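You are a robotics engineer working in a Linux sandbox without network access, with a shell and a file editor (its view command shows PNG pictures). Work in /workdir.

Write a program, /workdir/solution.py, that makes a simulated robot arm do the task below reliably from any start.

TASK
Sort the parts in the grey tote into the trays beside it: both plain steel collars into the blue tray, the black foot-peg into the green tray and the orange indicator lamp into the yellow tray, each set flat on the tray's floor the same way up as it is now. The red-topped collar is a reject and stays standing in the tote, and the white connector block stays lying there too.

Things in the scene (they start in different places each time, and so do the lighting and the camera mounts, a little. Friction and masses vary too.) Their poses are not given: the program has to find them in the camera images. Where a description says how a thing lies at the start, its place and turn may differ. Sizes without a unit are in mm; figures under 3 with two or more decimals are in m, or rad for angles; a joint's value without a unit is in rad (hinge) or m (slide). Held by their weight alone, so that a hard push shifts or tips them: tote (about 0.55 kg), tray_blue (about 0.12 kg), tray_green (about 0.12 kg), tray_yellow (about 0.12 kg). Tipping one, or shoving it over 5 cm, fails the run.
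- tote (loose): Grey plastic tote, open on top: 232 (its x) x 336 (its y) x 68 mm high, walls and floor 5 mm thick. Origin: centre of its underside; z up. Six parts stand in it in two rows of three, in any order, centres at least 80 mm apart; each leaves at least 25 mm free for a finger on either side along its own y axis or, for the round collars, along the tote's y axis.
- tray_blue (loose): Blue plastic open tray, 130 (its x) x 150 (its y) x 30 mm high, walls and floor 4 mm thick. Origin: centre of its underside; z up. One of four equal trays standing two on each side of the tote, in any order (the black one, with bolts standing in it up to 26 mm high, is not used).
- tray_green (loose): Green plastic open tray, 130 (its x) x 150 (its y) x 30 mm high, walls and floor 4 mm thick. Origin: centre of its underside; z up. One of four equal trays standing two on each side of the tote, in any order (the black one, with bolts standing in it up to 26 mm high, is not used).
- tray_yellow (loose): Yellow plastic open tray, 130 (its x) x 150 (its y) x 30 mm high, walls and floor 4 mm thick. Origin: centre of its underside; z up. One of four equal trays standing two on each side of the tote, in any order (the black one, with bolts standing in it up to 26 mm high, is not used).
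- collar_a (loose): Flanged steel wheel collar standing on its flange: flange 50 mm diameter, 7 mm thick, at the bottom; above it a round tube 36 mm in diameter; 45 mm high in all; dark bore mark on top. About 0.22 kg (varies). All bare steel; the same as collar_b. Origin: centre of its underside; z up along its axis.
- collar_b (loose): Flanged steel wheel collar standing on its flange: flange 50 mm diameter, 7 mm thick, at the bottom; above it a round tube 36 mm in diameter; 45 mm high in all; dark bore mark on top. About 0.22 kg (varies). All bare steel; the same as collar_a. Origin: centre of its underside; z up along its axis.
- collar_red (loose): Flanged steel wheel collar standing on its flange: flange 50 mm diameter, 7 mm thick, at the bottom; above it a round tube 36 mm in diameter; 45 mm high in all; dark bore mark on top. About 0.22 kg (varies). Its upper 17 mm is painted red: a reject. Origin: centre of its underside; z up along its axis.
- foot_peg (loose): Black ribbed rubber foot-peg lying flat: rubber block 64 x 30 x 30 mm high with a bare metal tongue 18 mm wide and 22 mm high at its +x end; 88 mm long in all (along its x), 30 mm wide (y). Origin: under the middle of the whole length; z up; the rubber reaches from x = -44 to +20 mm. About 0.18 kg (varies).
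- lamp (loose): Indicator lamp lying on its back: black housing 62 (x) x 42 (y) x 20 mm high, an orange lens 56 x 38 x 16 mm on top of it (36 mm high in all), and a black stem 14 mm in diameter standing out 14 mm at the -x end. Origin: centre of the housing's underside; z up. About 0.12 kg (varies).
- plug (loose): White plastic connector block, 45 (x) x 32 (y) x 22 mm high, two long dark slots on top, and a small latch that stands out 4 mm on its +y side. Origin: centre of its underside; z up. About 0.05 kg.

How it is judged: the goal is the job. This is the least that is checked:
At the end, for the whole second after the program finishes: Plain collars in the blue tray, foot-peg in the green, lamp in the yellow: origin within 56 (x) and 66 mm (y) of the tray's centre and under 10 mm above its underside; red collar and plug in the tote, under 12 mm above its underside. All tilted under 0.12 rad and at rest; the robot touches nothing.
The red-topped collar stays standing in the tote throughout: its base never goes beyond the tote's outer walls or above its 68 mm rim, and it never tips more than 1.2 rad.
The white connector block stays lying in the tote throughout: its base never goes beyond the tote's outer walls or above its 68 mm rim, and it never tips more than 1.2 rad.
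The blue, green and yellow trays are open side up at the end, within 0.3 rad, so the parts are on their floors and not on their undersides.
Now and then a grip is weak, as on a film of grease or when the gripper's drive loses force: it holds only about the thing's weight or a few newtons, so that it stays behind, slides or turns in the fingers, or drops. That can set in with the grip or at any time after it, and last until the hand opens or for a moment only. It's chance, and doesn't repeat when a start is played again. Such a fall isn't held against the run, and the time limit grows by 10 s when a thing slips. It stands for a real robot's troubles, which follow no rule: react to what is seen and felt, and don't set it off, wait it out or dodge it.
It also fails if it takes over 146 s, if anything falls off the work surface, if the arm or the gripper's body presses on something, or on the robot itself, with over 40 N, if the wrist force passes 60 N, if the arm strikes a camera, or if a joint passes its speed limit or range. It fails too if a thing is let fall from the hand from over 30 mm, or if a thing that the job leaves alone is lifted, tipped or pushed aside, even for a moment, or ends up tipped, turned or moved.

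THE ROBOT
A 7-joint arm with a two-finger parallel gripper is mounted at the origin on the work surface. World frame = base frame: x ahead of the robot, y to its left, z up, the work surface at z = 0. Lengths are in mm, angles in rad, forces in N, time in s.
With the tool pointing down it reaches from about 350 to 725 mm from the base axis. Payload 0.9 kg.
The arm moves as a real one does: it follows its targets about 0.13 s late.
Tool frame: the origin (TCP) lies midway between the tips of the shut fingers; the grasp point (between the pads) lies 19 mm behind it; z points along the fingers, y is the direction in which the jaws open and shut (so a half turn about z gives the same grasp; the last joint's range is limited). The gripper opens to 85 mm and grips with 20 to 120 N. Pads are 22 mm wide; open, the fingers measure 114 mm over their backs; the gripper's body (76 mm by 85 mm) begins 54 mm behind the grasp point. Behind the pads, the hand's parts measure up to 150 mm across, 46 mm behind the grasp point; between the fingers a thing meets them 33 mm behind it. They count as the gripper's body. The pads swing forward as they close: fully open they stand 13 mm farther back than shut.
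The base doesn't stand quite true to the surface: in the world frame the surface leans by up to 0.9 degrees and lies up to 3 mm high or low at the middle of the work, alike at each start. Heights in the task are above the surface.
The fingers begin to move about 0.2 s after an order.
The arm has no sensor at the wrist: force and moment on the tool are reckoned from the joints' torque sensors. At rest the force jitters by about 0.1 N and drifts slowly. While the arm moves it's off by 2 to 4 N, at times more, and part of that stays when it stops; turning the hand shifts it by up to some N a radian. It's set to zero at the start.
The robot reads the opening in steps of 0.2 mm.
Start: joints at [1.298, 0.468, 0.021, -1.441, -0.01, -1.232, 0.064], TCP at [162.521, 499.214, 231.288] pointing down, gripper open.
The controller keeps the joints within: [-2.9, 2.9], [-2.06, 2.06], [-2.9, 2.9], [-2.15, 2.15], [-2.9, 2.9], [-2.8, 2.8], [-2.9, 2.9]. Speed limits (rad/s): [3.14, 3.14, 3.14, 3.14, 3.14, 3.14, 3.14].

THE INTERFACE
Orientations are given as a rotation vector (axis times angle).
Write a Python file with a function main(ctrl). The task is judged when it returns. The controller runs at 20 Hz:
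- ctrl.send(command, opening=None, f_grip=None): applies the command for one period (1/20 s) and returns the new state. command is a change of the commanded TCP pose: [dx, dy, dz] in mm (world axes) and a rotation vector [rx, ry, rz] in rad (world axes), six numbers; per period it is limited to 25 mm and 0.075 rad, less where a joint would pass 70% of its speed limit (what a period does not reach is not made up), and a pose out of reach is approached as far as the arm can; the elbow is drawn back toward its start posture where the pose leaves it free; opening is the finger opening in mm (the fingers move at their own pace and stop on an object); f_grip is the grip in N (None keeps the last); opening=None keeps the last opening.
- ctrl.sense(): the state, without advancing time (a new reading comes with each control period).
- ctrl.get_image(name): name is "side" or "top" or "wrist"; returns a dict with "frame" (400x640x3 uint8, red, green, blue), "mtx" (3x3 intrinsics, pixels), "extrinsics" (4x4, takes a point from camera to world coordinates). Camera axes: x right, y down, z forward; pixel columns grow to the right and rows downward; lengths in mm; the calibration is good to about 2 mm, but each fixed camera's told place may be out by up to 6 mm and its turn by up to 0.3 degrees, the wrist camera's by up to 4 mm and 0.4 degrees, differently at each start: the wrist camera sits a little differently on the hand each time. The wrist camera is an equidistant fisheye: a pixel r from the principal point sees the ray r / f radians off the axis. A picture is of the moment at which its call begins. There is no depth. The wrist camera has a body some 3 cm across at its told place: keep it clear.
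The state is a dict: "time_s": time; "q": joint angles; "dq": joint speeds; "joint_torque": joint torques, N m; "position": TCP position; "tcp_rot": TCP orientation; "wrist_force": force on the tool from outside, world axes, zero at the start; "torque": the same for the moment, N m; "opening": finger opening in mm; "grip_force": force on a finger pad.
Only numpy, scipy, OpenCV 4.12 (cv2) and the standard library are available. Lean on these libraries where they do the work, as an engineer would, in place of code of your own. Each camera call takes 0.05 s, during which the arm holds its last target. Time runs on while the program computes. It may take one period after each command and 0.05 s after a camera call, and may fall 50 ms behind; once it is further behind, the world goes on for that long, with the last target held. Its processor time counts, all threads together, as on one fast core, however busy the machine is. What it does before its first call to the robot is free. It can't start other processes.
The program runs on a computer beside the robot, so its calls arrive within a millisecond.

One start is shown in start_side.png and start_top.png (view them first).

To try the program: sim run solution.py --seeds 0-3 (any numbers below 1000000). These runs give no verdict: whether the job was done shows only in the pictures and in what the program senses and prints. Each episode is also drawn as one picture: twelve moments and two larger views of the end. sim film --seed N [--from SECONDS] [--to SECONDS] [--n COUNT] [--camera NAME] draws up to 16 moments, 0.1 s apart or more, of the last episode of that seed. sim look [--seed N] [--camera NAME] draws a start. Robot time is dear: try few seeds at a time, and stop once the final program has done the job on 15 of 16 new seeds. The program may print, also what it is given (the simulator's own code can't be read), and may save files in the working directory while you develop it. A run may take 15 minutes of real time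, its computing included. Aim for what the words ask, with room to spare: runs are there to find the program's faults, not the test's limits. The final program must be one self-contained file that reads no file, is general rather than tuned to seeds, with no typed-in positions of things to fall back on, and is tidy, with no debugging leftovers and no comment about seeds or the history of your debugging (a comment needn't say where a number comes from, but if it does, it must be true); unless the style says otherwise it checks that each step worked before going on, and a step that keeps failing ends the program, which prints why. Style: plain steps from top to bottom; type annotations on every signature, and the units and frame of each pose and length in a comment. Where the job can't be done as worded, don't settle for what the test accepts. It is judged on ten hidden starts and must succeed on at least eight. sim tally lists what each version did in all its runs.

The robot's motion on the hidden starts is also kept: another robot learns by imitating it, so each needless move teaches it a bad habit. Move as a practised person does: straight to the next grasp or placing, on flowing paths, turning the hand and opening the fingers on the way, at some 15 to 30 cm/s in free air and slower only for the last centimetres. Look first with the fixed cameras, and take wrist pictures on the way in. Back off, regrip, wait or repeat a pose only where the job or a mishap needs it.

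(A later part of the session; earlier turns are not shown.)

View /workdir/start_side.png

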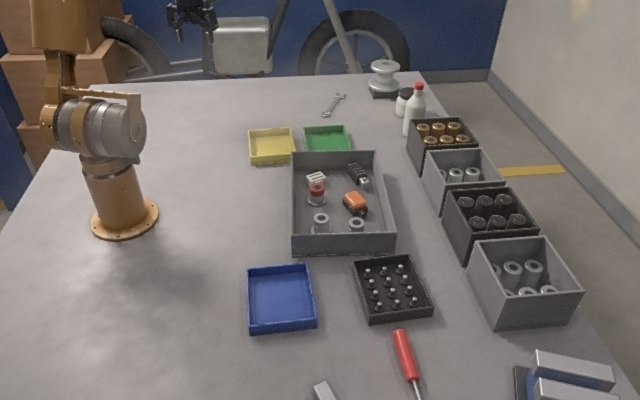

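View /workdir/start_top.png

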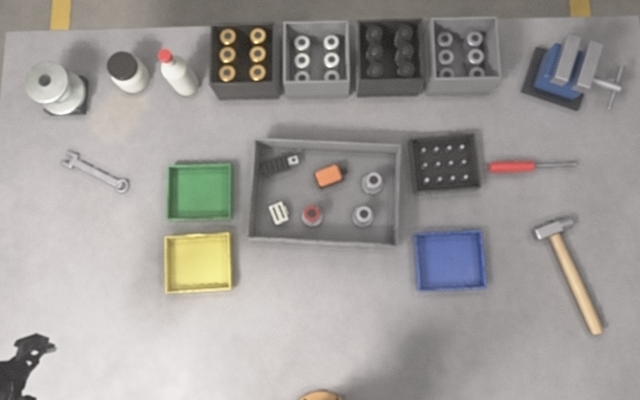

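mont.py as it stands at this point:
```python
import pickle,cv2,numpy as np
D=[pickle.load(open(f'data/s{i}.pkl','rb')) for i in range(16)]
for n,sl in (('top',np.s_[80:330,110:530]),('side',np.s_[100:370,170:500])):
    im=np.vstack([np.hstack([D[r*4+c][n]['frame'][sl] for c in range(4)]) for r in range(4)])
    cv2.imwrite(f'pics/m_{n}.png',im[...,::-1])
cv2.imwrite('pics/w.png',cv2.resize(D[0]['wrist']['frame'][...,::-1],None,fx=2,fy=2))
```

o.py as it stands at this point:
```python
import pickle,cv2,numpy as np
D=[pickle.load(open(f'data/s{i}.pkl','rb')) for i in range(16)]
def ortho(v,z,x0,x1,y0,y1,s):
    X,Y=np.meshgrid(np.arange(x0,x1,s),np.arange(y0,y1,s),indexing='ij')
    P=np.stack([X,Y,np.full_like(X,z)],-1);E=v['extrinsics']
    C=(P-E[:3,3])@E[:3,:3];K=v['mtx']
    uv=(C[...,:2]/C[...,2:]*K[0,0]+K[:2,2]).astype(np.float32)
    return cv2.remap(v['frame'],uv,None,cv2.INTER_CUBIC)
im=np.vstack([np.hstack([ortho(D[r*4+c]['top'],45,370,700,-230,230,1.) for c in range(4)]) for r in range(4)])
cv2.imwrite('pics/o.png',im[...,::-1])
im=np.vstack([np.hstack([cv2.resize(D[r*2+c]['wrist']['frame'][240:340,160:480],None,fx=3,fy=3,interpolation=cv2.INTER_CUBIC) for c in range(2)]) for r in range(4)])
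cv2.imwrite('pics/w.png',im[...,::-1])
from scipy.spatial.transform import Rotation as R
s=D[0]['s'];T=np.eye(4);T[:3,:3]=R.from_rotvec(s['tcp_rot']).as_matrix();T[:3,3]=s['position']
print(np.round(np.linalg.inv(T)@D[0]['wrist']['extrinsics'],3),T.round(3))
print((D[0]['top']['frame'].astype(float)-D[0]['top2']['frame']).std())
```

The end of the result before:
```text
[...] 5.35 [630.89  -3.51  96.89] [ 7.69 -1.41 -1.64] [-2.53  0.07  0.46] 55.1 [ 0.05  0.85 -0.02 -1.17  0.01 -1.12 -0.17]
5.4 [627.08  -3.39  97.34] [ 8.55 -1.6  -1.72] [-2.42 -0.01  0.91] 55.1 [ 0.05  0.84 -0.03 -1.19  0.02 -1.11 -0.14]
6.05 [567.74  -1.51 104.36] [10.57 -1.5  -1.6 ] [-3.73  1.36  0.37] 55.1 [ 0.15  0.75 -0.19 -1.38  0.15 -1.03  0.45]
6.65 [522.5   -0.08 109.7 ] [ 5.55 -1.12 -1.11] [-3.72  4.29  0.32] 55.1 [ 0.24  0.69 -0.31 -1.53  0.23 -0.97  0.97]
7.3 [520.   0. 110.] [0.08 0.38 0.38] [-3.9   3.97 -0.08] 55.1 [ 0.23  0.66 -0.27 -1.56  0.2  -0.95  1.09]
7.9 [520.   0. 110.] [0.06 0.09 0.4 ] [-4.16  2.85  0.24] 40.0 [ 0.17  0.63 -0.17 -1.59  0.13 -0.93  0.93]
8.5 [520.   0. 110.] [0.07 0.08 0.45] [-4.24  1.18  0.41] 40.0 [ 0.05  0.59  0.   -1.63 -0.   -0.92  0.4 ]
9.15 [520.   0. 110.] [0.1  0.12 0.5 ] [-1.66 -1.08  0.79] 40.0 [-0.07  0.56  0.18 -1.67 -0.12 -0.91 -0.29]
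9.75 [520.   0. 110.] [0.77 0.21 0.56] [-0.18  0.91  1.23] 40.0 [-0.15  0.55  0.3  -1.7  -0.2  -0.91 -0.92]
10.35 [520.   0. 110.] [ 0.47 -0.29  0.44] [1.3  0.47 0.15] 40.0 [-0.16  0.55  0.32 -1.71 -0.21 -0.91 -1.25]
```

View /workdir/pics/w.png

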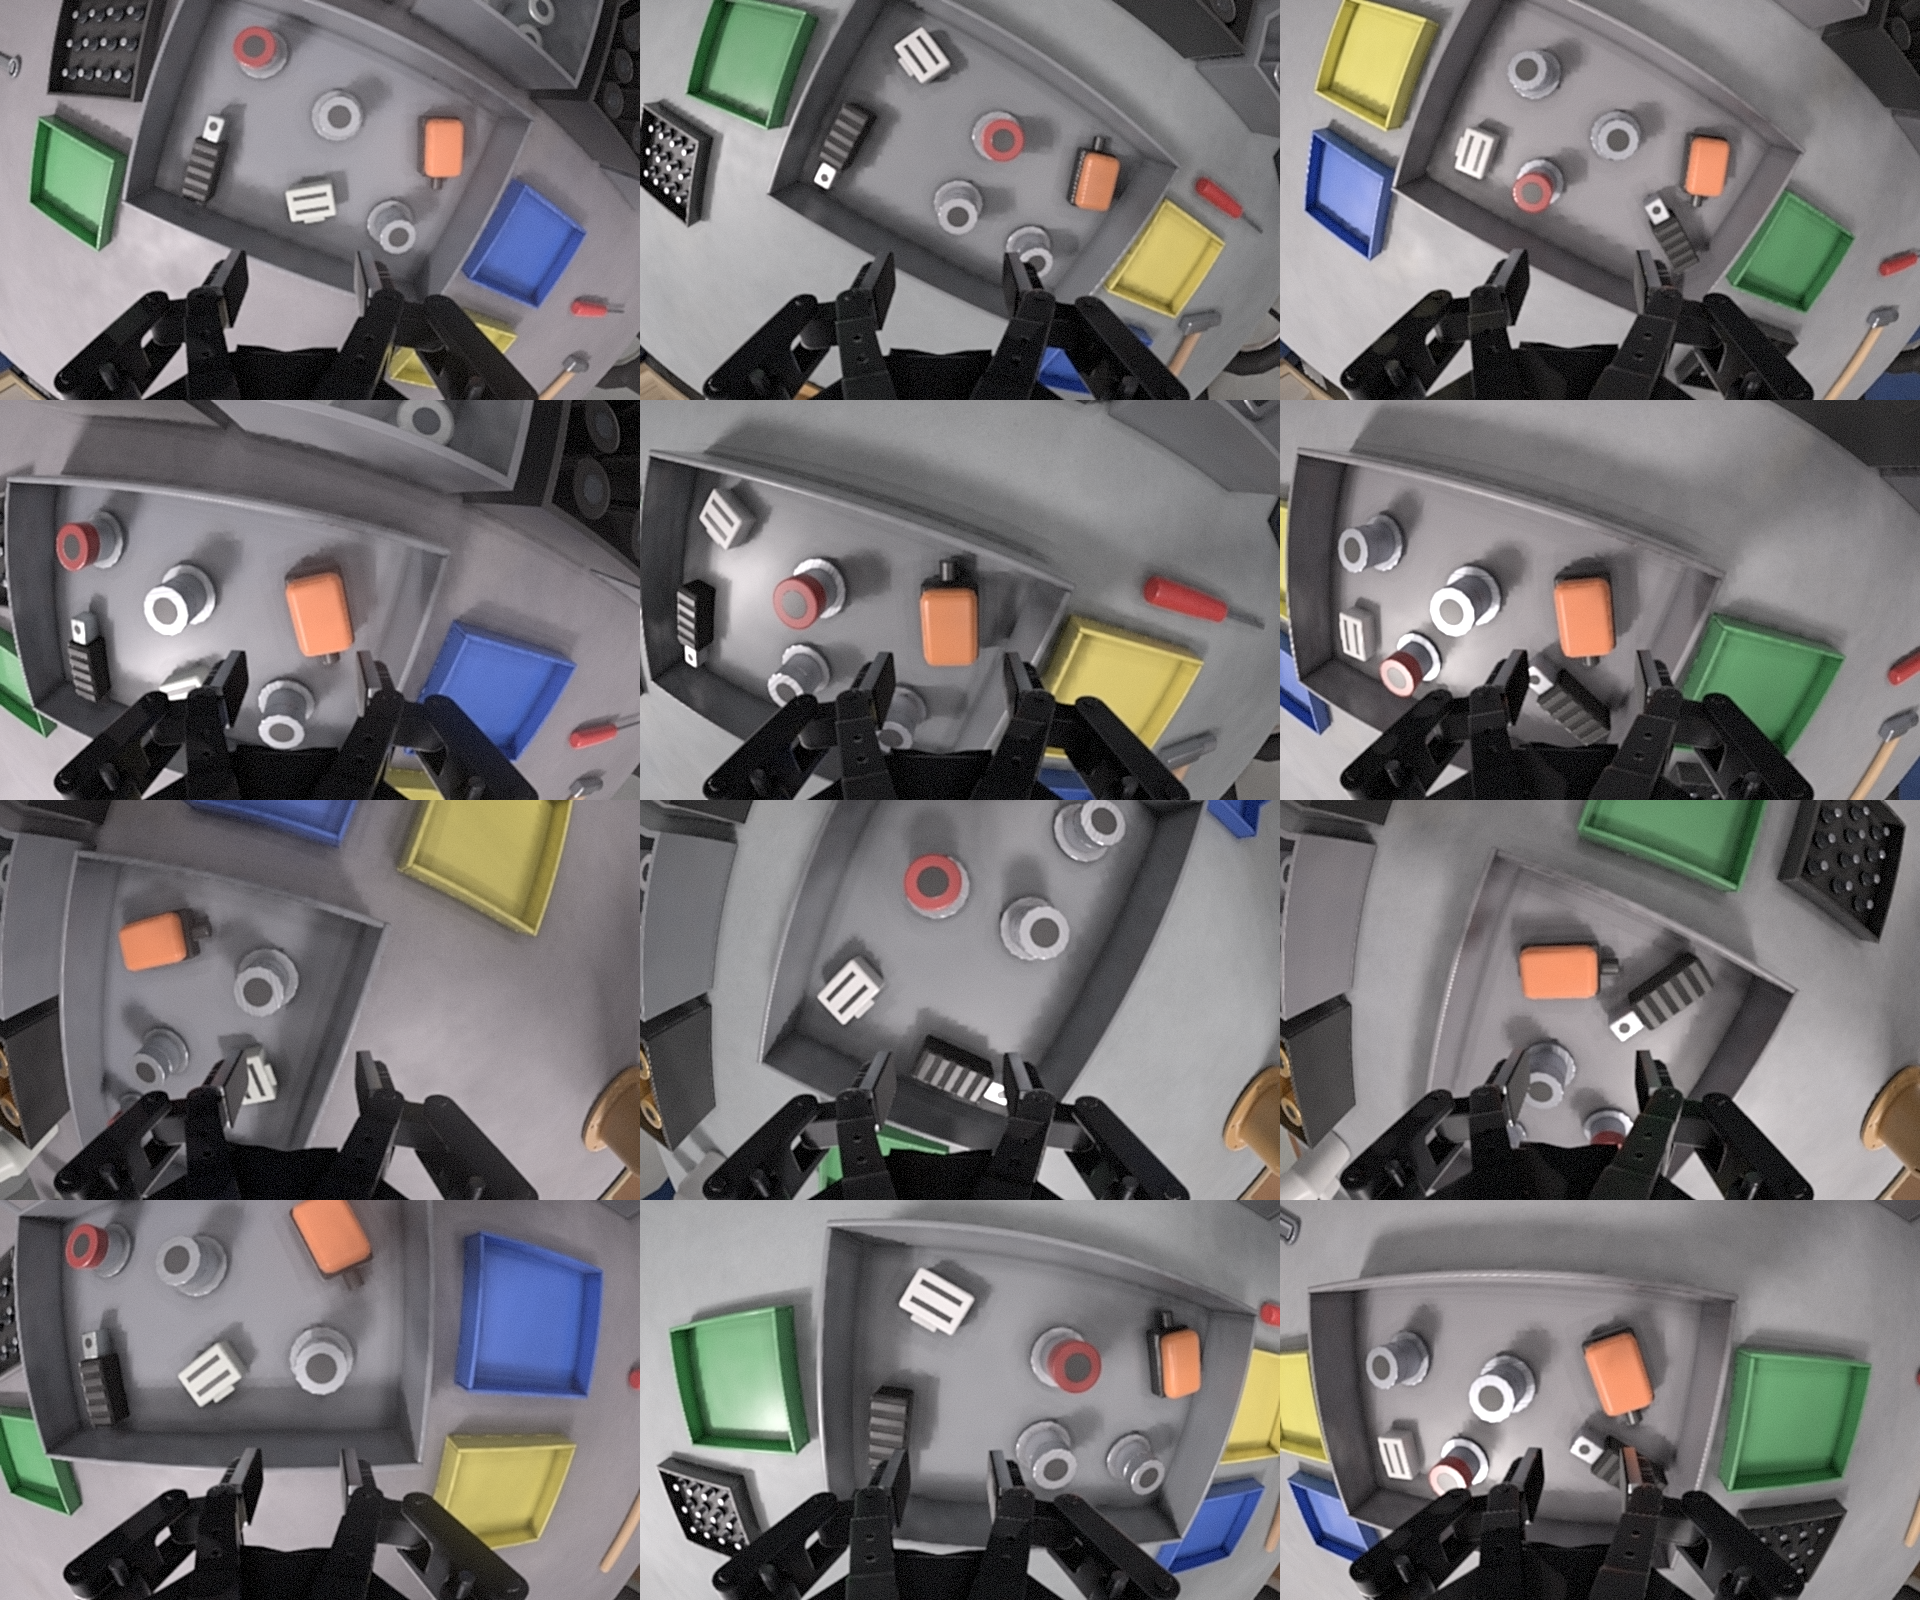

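```bash
cd /workdir; cat > per.py <<'E'
from __future__ import annotations
from dataclasses import dataclass, replace
import cv2, numpy as np
from scipy.ndimage import map_coordinates
from scipy.optimize import least_squares
from scipy.spatial.transform import Rotation
cv2.setNumThreads(1)
@dataclass
class View:
    rgb: np.ndarray; mtx: np.ndarray; pose: np.ndarray; fisheye: bool
def V(d,f=False,fix=np.eye(4)): return View(d['frame'],d['mtx'],d['extrinsics']@fix,f)
def project(v,P):
    c=(P-v.pose[:3,3])@v.pose[:3,:3]
    if v.fisheye:
        r=np.hypot(c[...,0],c[...,1])+1e-9; k=np.arctan2(r,c[...,2])/r
    else: k=1/c[...,2]
    return c[...,:2]*k[...,None]*v.mtx[0,0]+v.mtx[:2,2]
def rigid(p,r):
    T=np.eye(4);T[:3,:3]=Rotation.from_rotvec(r).as_matrix();T[:3,3]=p;return T
def rot2(a): return np.array([[np.cos(a),-np.sin(a)],[np.sin(a),np.cos(a)]])
def ortho(v,c,z,half,s,yaw=0):
    g=np.stack(np.meshgrid(*[np.arange(-round(h/s),round(h/s)+1)*s for h in half],indexing='ij'),-1)@rot2(yaw).T+c
    uv=project(v,np.dstack([g,np.full(g.shape[:2],z)])).astype(np.float32)
    return cv2.remap(v.rgb,uv,None,cv2.INTER_LINEAR,borderMode=cv2.BORDER_REPLICATE),g
def calib(v,s,dbg=False):
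    T=rigid(s['position'],s['tcp_rot']);h=s['opening']/2
    pts=[];out=[]
    for sg in(-1,1):
        for x in np.linspace(-8,8,9): pts.append([x,sg*h,-13]);out.append([0,0,1])
        for z in np.linspace(-17,-30,9): pts.append([-11,sg*h,z]);out.append([-1,0,0])
    pts=np.array(pts);out=np.array(out);tang=np.cross(out,[0,1,0])
    W=lambda p:p@T[:3,:3].T+T[:3,3]
    uv=project(v,W(pts));t=project(v,W(pts+tang))-uv;n=t[:,::-1]*[1,-1];n/=np.linalg.norm(n,axis=1)[:,None]
    n*=np.sign(((project(v,W(pts+out))-uv)*n).sum(1))[:,None]
    g=cv2.GaussianBlur(v.rgb.mean(2),(0,0),1.)
    x=np.zeros(6)
    f=lambda x:project(replace(v,pose=v.pose@rigid(x[:3],x[3:])),W(pts))
    for reach in (14,3):
        uv=f(x);d=np.arange(-reach,reach,.1)
        q=uv[:,None]+n[:,None]*d[:,None]
        S=lambda q:map_coordinates(g,[q[...,1],q[...,0]],order=1)
        e=S(q+n[:,None])-S(q-n[:,None])
        m=uv+n*d[e.argmax(1)][:,None]
        r=least_squares(lambda x:np.r_[((f(x)-m)*n).sum(1)/.4,x[:3]/2.5,x[3:]/.004],x,loss='soft_l1',x_scale=[1,1,1,.002,.002,.002]);x=r.x
    if dbg: print(x[:3].round(2),np.degrees(x[3:]).round(2),(r.fun[:-6]*.4).std().round(2))
    return rigid(x[:3],x[3:])
E
cat > t1.py <<'E'
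from per import *
import pickle,glob
D=[pickle.load(open(f'data/s{i}.pkl','rb')) for i in range(16)]
print(np.mean([calib(V(d['wrist'],True),d['s'],True)[:3,3] for d in D],0))
F=[pickle.load(open(f,'rb')) for f in sorted(glob.glob('data/fly*'))]
f=F[2];fix=calib(V(f['w0'],True),D[0]['s'])
o=[ortho(V(f['ims'][i][0],True,fix),[500,-20],z,(80,70),.25)[0] for i,z in ((6,35),(5,35),(1,35))]
cv2.imwrite('pics/o.png',np.hstack(o)[...,::-1])
for im,st in f['ims']: print((np.linalg.inv(rigid(st['position'],st['tcp_rot']))@im['extrinsics'])[:3,3])
E
python3 t1.py
```

View /workdir/pics/o.png

```text
[-2.47 -1.36  2.6 ] [-0.    0.12  0.3 ] 0.29
[ 1.33 -0.69  2.45] [0.01 0.1  0.17] 0.24
[-1.73 -1.65  0.52] [ 0.03 -0.07 -0.09] 0.23
[-1.29  0.76  4.  ] [-0.   -0.03  0.08] 0.25
[-1.33  2.51 -0.77] [-0.01  0.11  0.33] 0.26
[-2.07  4.04  1.27] [-0.04  0.02  0.08] 0.29
[-2.4   0.06  4.7 ] [-0.04  0.07  0.26] 0.28
[-0.23  0.5   3.03] [-0.02  0.04  0.15] 0.3
[ 0.22 -0.18  2.76] [ 0.   -0.01 -0.1 ] 0.26
[-2.73  0.49  2.48] [-0.04  0.05  0.12] 0.32
[ 1.35 -0.64  0.04] [0.01 0.03 0.22] 0.23
[-2.26 -1.56  0.16] [ 0.04 -0.03 -0.1 ] 0.25
[-0.67  1.75  5.01] [ 0.01 -0.13 -0.08] 0.33
[-2.92  0.39  3.59] [ 0.   -0.13 -0.04] 0.21
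[-2.02 -0.75  2.04] [ 0.04 -0.01  0.07] 0.22
[2.15 0.96 4.44] [0.03 0.08 0.02] 0.25
[-1.06677643  0.28996343  2.39456092]
[  76.9323552     9.00699879 -142.79811967]
[  76.93178103    9.00907387 -142.7972253 ]
[  76.93260174    9.00944642 -142.79882144]
[  76.93342436    9.00753328 -142.80013128]
[  76.93257155    9.00743822 -142.79886614]
[  76.93255064    9.00758179 -142.79680696]
[  76.9330268     9.00787881 -142.79786195]
[  76.93279145    9.00786725 -142.79838236]
[  76.93249112    9.00742534 -142.79763949]
```

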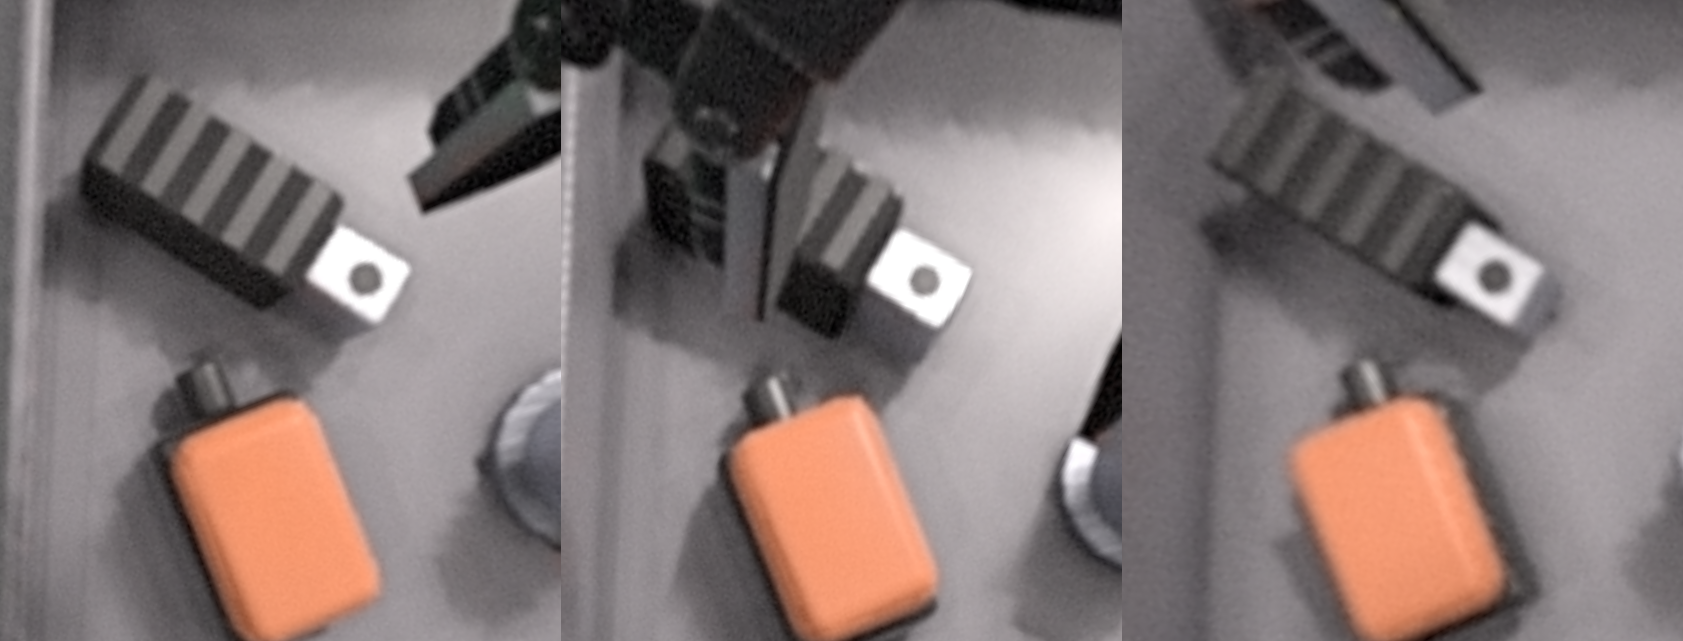

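```bash
cd /workdir; cat > p1.py <<'E'
"""Sort two plain collars, a foot-peg and a lamp from the tote into their trays.

Lengths are in mm, angles in rad, forces in N and times in s. Poses are in the
world (base) frame unless a comment names another one. A "height" is measured
from the work surface; a "z" is a world coordinate.
"""
from __future__ import annotations

from typing import Any, Callable, NamedTuple

import cv2
import numpy as np
from scipy.ndimage import gaussian_filter1d, map_coordinates
from scipy.optimize import least_squares, minimize
from scipy.spatial.transform import Rotation

Array = np.ndarray
Colour = tuple[int, int, int]

# ---------------------------------------------------------------- the cell

# Base calibration: surface z = SURFACE . (x, y, 1), world frame, mm.
SURFACE = np.array([0.0, 0.0, 0.0])
TOTE_HALF = np.array([116.0, 168.0])  # outer half sizes, tote frame, mm
TOTE_RIM, TOTE_WALL = 68.0, 5.0  # height; wall and floor thickness, mm
TRAY_HALF = np.array([65.0, 75.0])  # outer half sizes, tray frame, mm
TRAY_RIM, TRAY_WALL = 30.0, 4.0  # height; wall and floor thickness, mm
TRAY_HUES = {"blue": (102, 125), "green": (48, 80), "yellow": (17, 36)}  # OpenCV hue


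class Failure(Exception):
    """A step that could not be done; it ends the program."""


# ---------------------------------------------------------------- geometry

def rigid(position: Any, rotvec: Any = (0.0, 0.0, 0.0)) -> Array:
    """4x4 pose from a position (mm) and a rotation vector (rad) in one frame."""
    pose = np.eye(4)
    pose[:3, :3] = cv2.Rodrigues(np.asarray(rotvec, float))[0]
    pose[:3, 3] = position
    return pose


def apply(pose: Array, points: Array) -> Array:
    """Take points (..., 3; mm) from a pose's own frame to its parent frame."""
    return points @ pose[:3, :3].T + pose[:3, 3]


def surface_z(xy: Array) -> float:
    """World z (mm) of the work surface under a world point (mm)."""
    return float(SURFACE @ (xy[0], xy[1], 1.0))


def level(xy: Array, height: float, yaw: float = 0.0) -> Array:
    """Upright world pose at xy (mm), at a height (mm), turned by yaw (rad)."""
    return rigid((xy[0], xy[1], surface_z(xy) + height), (0.0, 0.0, yaw))


def yaw_of(pose: Array) -> float:
    """Heading (rad) of a pose's x axis in its parent frame."""
    return float(np.arctan2(pose[1, 0], pose[0, 0]))


def wrap(angle: Any, period: float = 2 * np.pi) -> Any:
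    """The equivalent angle (rad) nearest to zero."""
    return (angle + period / 2) % period - period / 2


def block(x0: float, x1: float, y0: float, y1: float, z0: float, z1: float) -> Array:
    """Corners of a box, part frame, mm."""
    return np.array([(x, y, z) for x in (x0, x1) for y in (y0, y1) for z in (z0, z1)], float)


def drum(radius: float, z0: float, z1: float, x: float = 0.0) -> Array:
    """Rim points of an upright cylinder, part frame, mm."""
    turns = np.linspace(0, 2 * np.pi, 24, endpoint=False)
    return np.array([(x + radius * np.cos(a), radius * np.sin(a), z)
                     for a in turns for z in (z0, z1)])


# ---------------------------------------------------------------- the parts

class Kind(NamedTuple):
    """What is known about a part beforehand; lengths in the part frame, mm."""
    name: str
    solids: list[tuple[Array, Colour]]  # convex pieces in drawing order
    top: float
    round: bool


GREY, STEEL, BLACK = (120, 120, 120), (185, 185, 185), (45, 45, 45)
COLLAR = Kind("collar", [
    (drum(25, 0, 7), (105, 105, 105)), (drum(25, 7, 7), (155, 155, 155)),
    (drum(18, 7, 45), GREY), (drum(18, 45, 45), STEEL),
    (drum(10, 45, 45), (85, 85, 85))], 45.0, True)
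REJECT = Kind("red collar", COLLAR.solids[:3] + [
    (drum(18, 28, 45), (180, 80, 80)), COLLAR.solids[4]], 45.0, True)
PEG = Kind("foot-peg", [
    (block(-44, 20, -15, 15, 0, 30), BLACK), (block(20, 44, -9, 9, 0, 22), (100, 100, 100)),
    (block(20, 44, -9, 9, 22, 22), (205, 205, 205)), (drum(4, 22, 22, 34), (80, 80, 80)),
    (block(-44, 20, -15, 15, 30, 30), (55, 55, 55)),
    *[(block(x - 3, x + 3, -15, 15, 30, 30), (80, 80, 80)) for x in range(-36, 13, 12)]],
    30.0, False)
LAMP = Kind("lamp", [
    (block(-45, -31, -6, 6, 5, 15), (60, 60, 60)), (block(-31, 31, -21, 21, 0, 20), (60, 60, 60)),
    (np.vstack([block(-28, 28, -16, 16, 22, 34), block(-25, 25, -19, 19, 22, 34)]),
     (235, 135, 85))], 36.0, False)
PLUG = Kind("connector block", [
    (block(-22.5, 22.5, -16, 16, 0, 22), (150, 150, 150)),
    (block(-8, 8, 16, 20, 16, 16), (215, 215, 215)),
    (block(-22.5, 22.5, -16, 16, 22, 22), (225, 225, 225)),
    *[(block(-17, 17, y - 2, y + 2, 22, 22), (70, 70, 70)) for y in (-7, 7)]], 22.0, False)


class Part(NamedTuple):
    kind: Kind
    pose: Array  # part frame to world, mm
    score: float  # likeness of the picture to the model, at most 1


# ---------------------------------------------------------------- seeing

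class View(NamedTuple):
    rgb: Array
    mtx: Array  # intrinsics, pixels
    pose: Array  # camera to world, mm
    fisheye: bool


def project(view: View, points: Array) -> Array:
    """Pixels (column, row) of world points (..., 3; mm)."""
    seen = (points - view.pose[:3, 3]) @ view.pose[:3, :3]
    if view.fisheye:
        off_axis = np.hypot(seen[..., 0], seen[..., 1]) + 1e-9
        scale = np.arctan2(off_axis, seen[..., 2]) / off_axis
    else:
        scale = 1 / seen[..., 2]
    return seen[..., :2] * scale[..., None] * view.mtx[0, 0] + view.mtx[:2, 2]


def plan_view(view: View, centre: Array, cells: int, step: float) -> Array:
    """The picture laid on the level plane through centre (world, mm).

    Rows run along world x and columns along world y, `cells` pixels of `step` mm each way.
    """
    axis = np.arange(-cells, cells + 1) * step
    grid = np.stack(np.meshgrid(axis, axis, [0.0], indexing="ij"), -1)[:, :, 0] + centre
    return cv2.remap(view.rgb, project(view, grid).astype(np.float32), None,
                     cv2.INTER_LINEAR, borderMode=cv2.BORDER_REPLICATE)


def detail(rgb: Array, step: float) -> Array:
    """Local contrast in brightness and redness of a plan view (step in mm a pixel)."""
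    mixed = cv2.transform(np.sqrt(rgb.astype(np.float32)),
                          np.array([[1 / 3, 1 / 3, 1 / 3], [1.5, -1.5, 0.0]]))
    return cv2.GaussianBlur(mixed, (0, 0), 0.8) - cv2.GaussianBlur(mixed, (0, 0), 6 / step)


def draw(view: View, kind: Kind, pose: Array, centre: Array, cells: int,
         step: float) -> tuple[Array, Array]:
    """The plan view (as above) expected of a part at a world pose, and the part's mask."""
    fine, eye = 3, view.pose[:3, 3]
    size = 2 * cells + 1
    canvas = np.full((size * fine, size * fine, 4), GREY[0], np.uint8)
    canvas[..., 3] = 0
    for points, colour in kind.solids:
        rays = apply(pose, points) - eye
        flat = eye[:2] + rays[:, :2] * (centre[2] - eye[2]) / rays[:, 2:]
        pixels = ((flat - centre[:2]) / step + cells + 0.5) * fine - 0.5
        hull = cv2.convexHull(np.round(pixels[:, ::-1] * 16).astype(np.int32))
        cv2.fillConvexPoly(canvas, hull, (*colour, 255), shift=4)
    small = cv2.resize(canvas, (size, size), interpolation=cv2.INTER_AREA)
    return small[..., :3], small[..., 3]


def summit(before: float, peak: float, after: float) -> float:
    """Where a parabola through three equally spaced values peaks, in steps from the middle."""
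    return float(np.clip((after - before) / max(2 * (2 * peak - before - after), 1e-9), -1, 1))


def match(view: View, kind: Kind, guess: Array, reach: float, turns: Any, step: float,
          allowed: Callable[[Array], Array] | None = None) -> Part:
    """Best fit of a part within reach (mm) of a guessed world pose, over trial turns (rad).

    `allowed` says at which world positions (..., 3; mm) the part's origin may be.
    """
    centre = guess[:3, 3] + (0, 0, kind.top)
    inner, spare = round((52 if kind.round else 62) / step), round(reach / step)
    picture = detail(plan_view(view, centre, inner + spare, step), step)
    energy = (picture ** 2).sum(2)
    axis = np.arange(-spare, spare + 1) * step
    origins = np.stack(np.meshgrid(axis, axis, [0.0], indexing="ij"), -1)[:, :, 0] + guess[:3, 3]
    barred = 0 if allowed is None else 2 * ~allowed(origins)[1:-1, 1:-1]
    fits = []
    for turn in [0.0] if kind.round else turns:
        pose = rigid(guess[:3, 3], (0, 0, turn)) @ rigid(-guess[:3, 3]) @ guess
        rgb, mask = draw(view, kind, pose, centre, inner, step)
        mask = cv2.dilate(mask, None, iterations=round(4 / step)).astype(np.float32) / 255
        model = detail(rgb, step) * mask[..., None]
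        scores = cv2.matchTemplate(picture, model, cv2.TM_CCORR) / np.sqrt(
            cv2.matchTemplate(energy + 0.02, mask, cv2.TM_CCORR) * (model ** 2).sum())
        inside = scores[1:-1, 1:-1] - barred
        i, j = np.add(np.unravel_index(inside.argmax(), inside.shape), 1)
        fits.append((inside.max(), turn, axis[i] + step * summit(*scores[i - 1:i + 2, j]),
                     axis[j] + step * summit(*scores[i, j - 1:j + 2])))
    table = np.array(fits)
    best = float(table[:, 0].argmax())
    if 0 < best < len(table) - 1:
        best += summit(*table[int(best) - 1:int(best) + 2, 0])
    score, turn, dx, dy = (np.interp(best, range(len(table)), column) for column in table.T)
    shift = np.array([dx, dy, SURFACE[:2] @ (dx, dy)])
    pose = rigid(guess[:3, 3] + shift, (0, 0, turn)) @ rigid(-guess[:3, 3]) @ guess
    return Part(kind, pose, float(score))


def search(view: View, kind: Kind, around: Array, reach: float,
           allowed: Callable[[Array], Array]) -> Part:
    """Find a part of unknown turn within reach (mm) of a world pose: coarsely, then finely."""
    rough = match(view, kind, around, reach, np.arange(0, 2 * np.pi, np.pi / 15), 2.5, allowed)
    return max((match(view, kind, rough.pose, 8, flip + np.linspace(-0.16, 0.16, 5), 1.5)
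                for flip in (0, np.pi)), key=lambda part: part.score)


def fit_rim(view: View, guess: Array, half: Array, height: float, wall: float,
            reach: float) -> tuple[Array, float]:
    """World pose of an open box whose rim is a thin bright line near the guess, and its contrast.

    Sizes and reach are in mm, in the box's frame.
    """
    grey = np.log(view.rgb.mean(2, dtype=np.float32) + 10)
    offsets = np.arange(-reach, reach + 0.1, 0.5)
    best = (-np.inf, guess)
    for turn in np.linspace(-1, 1, 13) * reach / half[1]:
        pose = guess @ rigid((0, 0, 0), (0, 0, turn))
        shift, total = np.zeros(3), 0.0
        for across in (0, 1):
            points = np.zeros((2, 30, len(offsets) + 20, 3))
            points[..., 1 - across] = np.linspace(-0.9, 0.9, 30)[:, None] * half[1 - across]
            points[..., across] = (np.array([-1, 1])[:, None, None] * (half[across] - wall / 2)
                                   + np.arange(-reach - 5, reach + 5.1, 0.5))
            points = apply(pose, points)
            points[..., 2] = points[..., :2] @ SURFACE[:2] + SURFACE[2] + height
            pixels = project(view, points).reshape(60, -1, 2).astype(np.float32)
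            line = cv2.remap(grey, pixels, None, cv2.INTER_CUBIC)
            ridge = line[:, 10:-10] - np.maximum(line[:, :-20], line[:, 20:])
            profile = np.tanh(ridge / 0.15).mean(0)
            shift[across] = offsets[profile.argmax()]
            total += profile.max() / 2
        if total > best[0]:
            best = (total, pose @ rigid(shift))
    return level(best[1][:2, 3], 0, yaw_of(best[1])), float(best[0])


def find_tray(view: View, colour: str) -> Array:
    """World pose (mm) of the tray of this colour, from its outline in the top view."""
    low, high = TRAY_HUES[colour]
    hsv = cv2.cvtColor(view.rgb, cv2.COLOR_RGB2HSV)
    mask = cv2.inRange(hsv, (low, 60, 35), (high, 255, 255))
    eye, found = view.pose[:3, 3], []
    for outline in cv2.findContours(mask, cv2.RETR_EXTERNAL, cv2.CHAIN_APPROX_NONE)[0]:
        if len(outline) < 100:
            continue
        pixels = np.c_[outline[:, 0], np.ones(len(outline))]
        rays = pixels @ np.linalg.inv(view.mtx).T @ view.pose[:3, :3].T
        drop = surface_z(eye) + TRAY_RIM - eye[2]
        rim = eye[:2] + rays[:, :2] * (drop / (rays[:, 2] - rays[:, :2] @ SURFACE[:2]))[:, None]
        centre, size, degrees = cv2.minAreaRect(rim.astype(np.float32))
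        pose = level(np.array(centre), 0,
                     wrap(np.radians(degrees) + (size[0] > size[1]) * np.pi / 2, np.pi))
        # The outer walls that face the camera widen the outline on their side.
        skirt = apply(np.linalg.inv(pose), eye)[:2] * TRAY_RIM / eye[2]
        misfit = np.abs(np.sort(size) - np.abs(skirt) - 2 * TRAY_HALF).max()
        found.append((misfit, pose @ rigid((*(-skirt / 2), 0))))
    misfit, pose = min(found, key=lambda entry: entry[0], default=(np.inf, np.eye(4)))
    if misfit > 15:
        raise Failure(f"the {colour} tray is not to be seen")
    return pose


def find_tote(view: View, trays: list[Array]) -> Array:
    """World pose (mm) of the tote: the rim of its size among the trays (world poses)."""
    places = np.array([tray[:2, 3] for tray in trays])
    centre = level((places.min(0) + places.max(0)) / 2, TOTE_RIM)[:3, 3]
    step, cells, inner = 2.5, 150, 84
    grey = np.log(plan_view(view, centre, cells, step).mean(2, dtype=np.float32) + 10)
    ridges = cv2.morphologyEx(grey, cv2.MORPH_TOPHAT, np.ones((5, 5), np.uint8))
    ridges = cv2.GaussianBlur(np.minimum(ridges, 0.12), (0, 0), 1.0)
    corners = np.array([(1, 1, 0), (1, -1, 0), (-1, -1, 0), (-1, 1, 0)]) * (
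        *(TOTE_HALF - TOTE_WALL / 2), 0)
    trials = []
    for yaw in np.arange(-0.45, 0.46, 0.025):
        model = np.zeros((2 * inner + 1, 2 * inner + 1), np.float32)
        pixels = apply(rigid((0, 0, 0), (0, 0, yaw)), corners)[:, 1::-1] / step + inner
        cv2.polylines(model, [np.round(pixels * 16).astype(np.int32)], True, 1.0, shift=4)
        scores = cv2.matchTemplate(ridges, model / model.sum(), cv2.TM_CCORR)
        _, score, _, at = cv2.minMaxLoc(scores)
        xy = centre[:2] + (np.array(at[::-1]) + inner - cells) * step
        trials.append((score, level(xy, 0, yaw)))
    rough = max(trials, key=lambda trial: trial[0])[1]
    pose, contrast = fit_rim(view, rough, TOTE_HALF, TOTE_RIM, TOTE_WALL, 5)
    print('tote',round(max(t[0] for t in trials),3),round(contrast,3),end=' ')
    return pose


def within(box: Array, half: Array, points: Array) -> Array:
    """Which world points (..., 3; mm) are over a box of these half sizes (mm) at a world pose."""
    return (np.abs(apply(np.linalg.inv(box), points)[..., :2]) < half).all(-1)


def apart(parts: list[Part], points: Array, gap: float) -> Array:
    """Which world points (..., 3; mm) are over gap (mm) sideways from every one of the parts."""
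    free = np.ones(points.shape[:-1], bool)
    for part in parts:
        free &= np.linalg.norm(points[..., :2] - part.pose[:2, 3], axis=-1) > gap
    return free


def find_parts(view: View, tote: Array) -> list[Part]:
    """The six parts in the tote (world pose, mm), the most distinctive ones first."""
    parts: list[Part] = []

    def allowed(points: Array) -> Array:
        return within(tote, TOTE_HALF - 15, points) & apart(parts, points, 60)

    for kind in (LAMP, REJECT, PLUG, PEG, COLLAR, COLLAR):
        part = search(view, kind, level(tote[:2, 3], TOTE_WALL), 165, allowed)
        if part.score < 0.3:
            raise Failure(f"no {kind.name} is to be seen in the tote")
        parts.append(part)
    return parts


def calibrate_wrist(view: View, tool: Array, opening: float) -> Array:
    """Correction to the wrist camera's told pose (camera frame, mm), from the open pads' edges.

    `tool` is the tool's world pose and `opening` the full opening, both in mm.
    """
    side = opening / 2 + 0.7  # tool y of a pad's visible edges, mm
    tips = [(x, y, -13) for y in (-side, side) for x in np.linspace(-8, 8, 9)]
    flanks = [(-11, y, z) for y in (-side, side) for z in np.linspace(-17, -30, 9)]
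    edges = apply(tool, np.array(tips + flanks))
    outward = np.array([tool[:3, 2]] * len(tips) + [-tool[:3, 0]] * len(flanks))
    told = project(view, edges)
    normals = (project(view, edges + np.cross(outward, tool[:3, 1])) - told)[:, ::-1] * (1, -1)
    normals /= np.linalg.norm(normals, axis=1, keepdims=True)
    normals *= np.sign(((project(view, edges + outward) - told) * normals).sum(1, keepdims=True))
    grey = cv2.GaussianBlur(view.rgb.mean(2), (0, 0), 1.0)
    spread = np.array([2.5] * 3 + [0.004] * 3)  # likely mounting error, mm and rad

    def expected(error: Array) -> Array:
        return project(view._replace(pose=view.pose @ rigid(error[:3], error[3:])), edges)

    def misfit(error: Array, seen: Array) -> Array:
        return np.r_[((expected(error) - seen) * normals).sum(1) / 0.4, error / spread]

    error = np.zeros(6)
    for reach in (15, 4):  # pixels
        lines = expected(error)[:, None] + normals[:, None] * np.arange(-reach, reach, 0.1)[:, None]
        shades = map_coordinates(grey, [lines[..., 1], lines[..., 0]], order=1)
        seen = lines[np.arange(len(lines)), (shades[:, 20:] - shades[:, :-20]).argmax(1) + 10]
        error = least_squares(misfit, error, loss="soft_l1", x_scale=spread, args=(seen,)).x
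    if np.linalg.norm(error[:3]) > 9:
        raise Failure("the wrist camera does not show the fingers where they should be")
    return rigid(error[:3], error[3:])
E
cat > t2.py <<'E'
from p1 import *
import pickle,glob,time
cv2.setNumThreads(1);np.set_printoptions(precision=1,suppress=True,linewidth=200)
V=lambda d,f=False,fix=np.eye(4):View(d['frame'],d['mtx'],d['extrinsics']@fix,f)
def over(v,parts,boxes,S=3):
    im=cv2.resize(v.rgb,None,fx=S,fy=S,interpolation=cv2.INTER_CUBIC)
    def pl(P): cv2.polylines(im,[cv2.convexHull(((project(v,P)+.5)*S*16-8).astype(np.int32))],True,(0,255,255),1,cv2.LINE_AA,4)
    for p in parts:
        for s,c in p.kind.solids[:2]+p.kind.solids[-1:]: pl(apply(p.pose,s))
    for T,h,z in boxes: pl(apply(T,block(-h[0],h[0],-h[1],h[1],z,z)))
    return im
if __name__=='__main__':
  o=[];S=[]
  for i in range(16):
    d=pickle.load(open(f'data/s{i}.pkl','rb'));v=V(d['top']);t=time.process_time()
    tr=[find_tray(v,c) for c in TRAY_HUES];to=find_tote(v,tr);t1=time.process_time();P=find_parts(v,to)
    print(i,round(t1-t,2),round(time.process_time()-t1,2),to[:2,3],round(yaw_of(to),2),[round(p.score,2) for p in P],*[np.r_[x[:2,3],np.degrees(yaw_of(x))] for x in tr])
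    S.append((tr,to,P))
    u=project(v,to[:3,3]+(0,0,50)).astype(int)*3
    o.append(over(v,P,[(to,TOTE_HALF,68)]+[(x,TRAY_HALF,30) for x in tr])[u[1]-180:u[1]+180,u[0]-250:u[0]+250])
  cv2.imwrite('pics/o.png',np.vstack([np.hstack(o[r*4:r*4+4]) for r in range(4)])[...,::-1])
  pickle.dump(S,open('data/scenes.pkl','wb'))
E
OMP_NUM_THREADS=1 python3 t2.py
```

View /workdir/pics/o.png

```text
tote 0.055 0.241 0 0.19 0.69 [532.4 -74.5] -0.07 [0.63, 0.67, 0.76, 0.7, 0.87, 0.91] [ 364.2 -360.1   -0.4] [543.5 215.8   2.5] [ 541.5 -364.6    0. ]
tote 0.08 0.601 1 0.18 0.66 [593.7 101.8] 0.07 [0.62, 0.67, 0.82, 0.68, 0.86, 0.89] [ 606.2 -193.     0.6] [429.3 379.9   0.1] [ 427.3 -197.1    0.5]
tote 0.045 0.255 2 0.13 0.45 [524.6 -74.5] -0.05 [0.59, 0.64, 0.84, 0.64, 0.82, 0.82] [372.3 223.   -0.5] [ 377.3 -360.    -0.3] [552.1 218.6   1.1]
tote 0.069 0.509 3 0.13 0.49 [595.6   9.5] 0.01 [0.54, 0.6, 0.74, 0.76, 0.82, 0.82] [635.9 305.3  -1.3] [ 639.  -271.4    3.1] [ 451.3 -275.2   -0.3]
tote 0.054 0.236 4 0.16 0.61 [538.9  -1.7] -0.06 [0.62, 0.63, 0.8, 0.76, 0.9, 0.89] [367.8 283.6   0.6] [ 532.  -295.3    0.6] [ 370.3 -295.7   -1.2]
tote 0.06 0.337 5 0.14 0.52 [571.3  28.7] -0.03 [0.53, 0.65, 0.83, 0.58, 0.86, 0.77] [575.9 311.8  -1. ] [ 403.5 -272.3   -2.5] [391.9 306.1  -1.2]
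tote 0.059 0.188 
Traceback (most recent call last):
  File "/workdir/t2.py", line 16, in <module>
    tr=[find_tray(v,c) for c in TRAY_HUES];to=find_tote(v,tr);t1=time.process_time();P=find_parts(v,to)
                                                                                       ~~~~~~~~~~^^^^^^
  File "/workdir/p1.py", line 329, in find_parts
    raise Failure(f"no {kind.name} is to be seen in the tote")
p1.Failure: no foot-peg is to be seen in the tote
```

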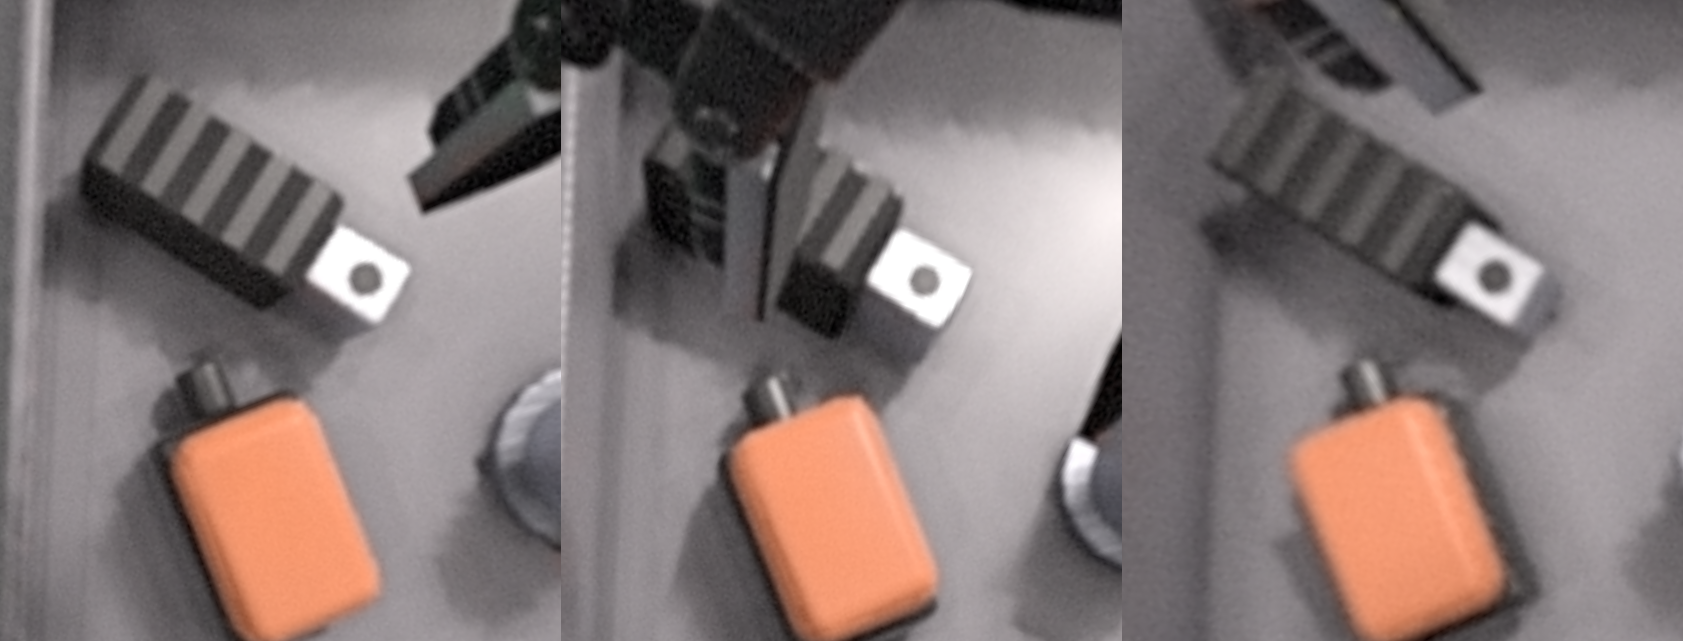

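```bash
cd /workdir; sed -i 's/if part.score < 0.3:/if part.score < -3:/' p1.py; OMP_NUM_THREADS=1 python3 t2.py
```

View /workdir/pics/o.png

```text
tote 0.055 0.241 0 0.11 0.37 [532.4 -74.5] -0.07 [0.63, 0.67, 0.76, 0.7, 0.87, 0.91] [ 364.2 -360.1   -0.4] [543.5 215.8   2.5] [ 541.5 -364.6    0. ]
tote 0.08 0.601 1 0.11 0.38 [593.7 101.8] 0.07 [0.62, 0.67, 0.82, 0.68, 0.86, 0.89] [ 606.2 -193.     0.6] [429.3 379.9   0.1] [ 427.3 -197.1    0.5]
tote 0.045 0.255 2 0.1 0.38 [524.6 -74.5] -0.05 [0.59, 0.64, 0.84, 0.64, 0.82, 0.82] [372.3 223.   -0.5] [ 377.3 -360.    -0.3] [552.1 218.6   1.1]
tote 0.069 0.509 3 0.11 0.38 [595.6   9.5] 0.01 [0.54, 0.6, 0.74, 0.76, 0.82, 0.82] [635.9 305.3  -1.3] [ 639.  -271.4    3.1] [ 451.3 -275.2   -0.3]
tote 0.054 0.236 4 0.11 0.38 [538.9  -1.7] -0.06 [0.62, 0.63, 0.8, 0.76, 0.9, 0.89] [367.8 283.6   0.6] [ 532.  -295.3    0.6] [ 370.3 -295.7   -1.2]
tote 0.06 0.337 5 0.11 0.38 [571.3  28.7] -0.03 [0.53, 0.65, 0.83, 0.58, 0.86, 0.77] [575.9 311.8  -1. ] [ 403.5 -272.3   -2.5] [391.9 306.1  -1.2]
tote 0.059 0.188 6 0.11 0.38 [534.3  29.8] -0.02 [0.62, 0.69, 0.88, 0.24, 0.91, 0.36] [553.8 278.4   0.8] [ 371.5 -316.7    2.8] [ 570.2 -305.6   -2.5]
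tote 0.071 0.49 7 0.11 0.37 [572.8  35.6] -0.03 [0.52, 0.65, 0.72, 0.68, 0.84, 0.78] [ 398.1 -271.4    1.6] [571.4 310.6   1.6] [398.2 302.8   0.1]
tote 0.068 0.324 8 0.11 0.38 [548.5   8.6] 0.04 [0.55, 0.66, 0.86, 0.63, 0.89, 0.87] [393.5 283.2  -0.7] [ 400.8 -278.7    2.9] [ 577.5 -285.2   -1.6]
tote 0.074 0.467 9 0.11 0.38 [594.3  22.1] 0.04 [0.57, 0.67, 0.83, 0.73, 0.83, 0.83] [ 418.5 -263.4   -3.6] [ 618.1 -260.4   -1.5] [421.9 318.5  -2.7]
tote 0.056 0.389 10 0.11 0.37 [506.2  81.3] -0.05 [0.61, 0.7, 0.83, 0.7, 0.82, 0.81] [328.3 368.5  -2.2] [ 515.1 -206.3    1.5] [509.4 378.8  -0.5]
tote 0.058 0.223 11 0.1 0.38 [ 481.  -101.2] -0.07 [0.61, 0.63, 0.78, 0.69, 0.89, 0.87] [ 518.4 -380.8   -0.4] [503.3 195.1   2.2] [ 331.6 -398.3   -0.4]
tote 0.043 0.033 12 0.11 0.38 [668.4  35.5] 0.0 [0.3, 0.14, 0.84, 0.39, 0.85, 0.26] [435.  325.5  -2.2] [ 430.9 -256.5   -2.6] [623.9 310.9  -2.2]
Traceback (most recent call last):
  File "/workdir/t2.py", line 16, in <module>
    tr=[find_tray(v,c) for c in TRAY_HUES];to=find_tote(v,tr);t1=time.process_time();P=find_parts(v,to)
        ~~~~~~~~~^^^^^
  File "/workdir/p1.py", line 277, in find_tray
    raise Failure(f"the {colour} tray is not to be seen")
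p1.Failure: the blue tray is not to be seen
```

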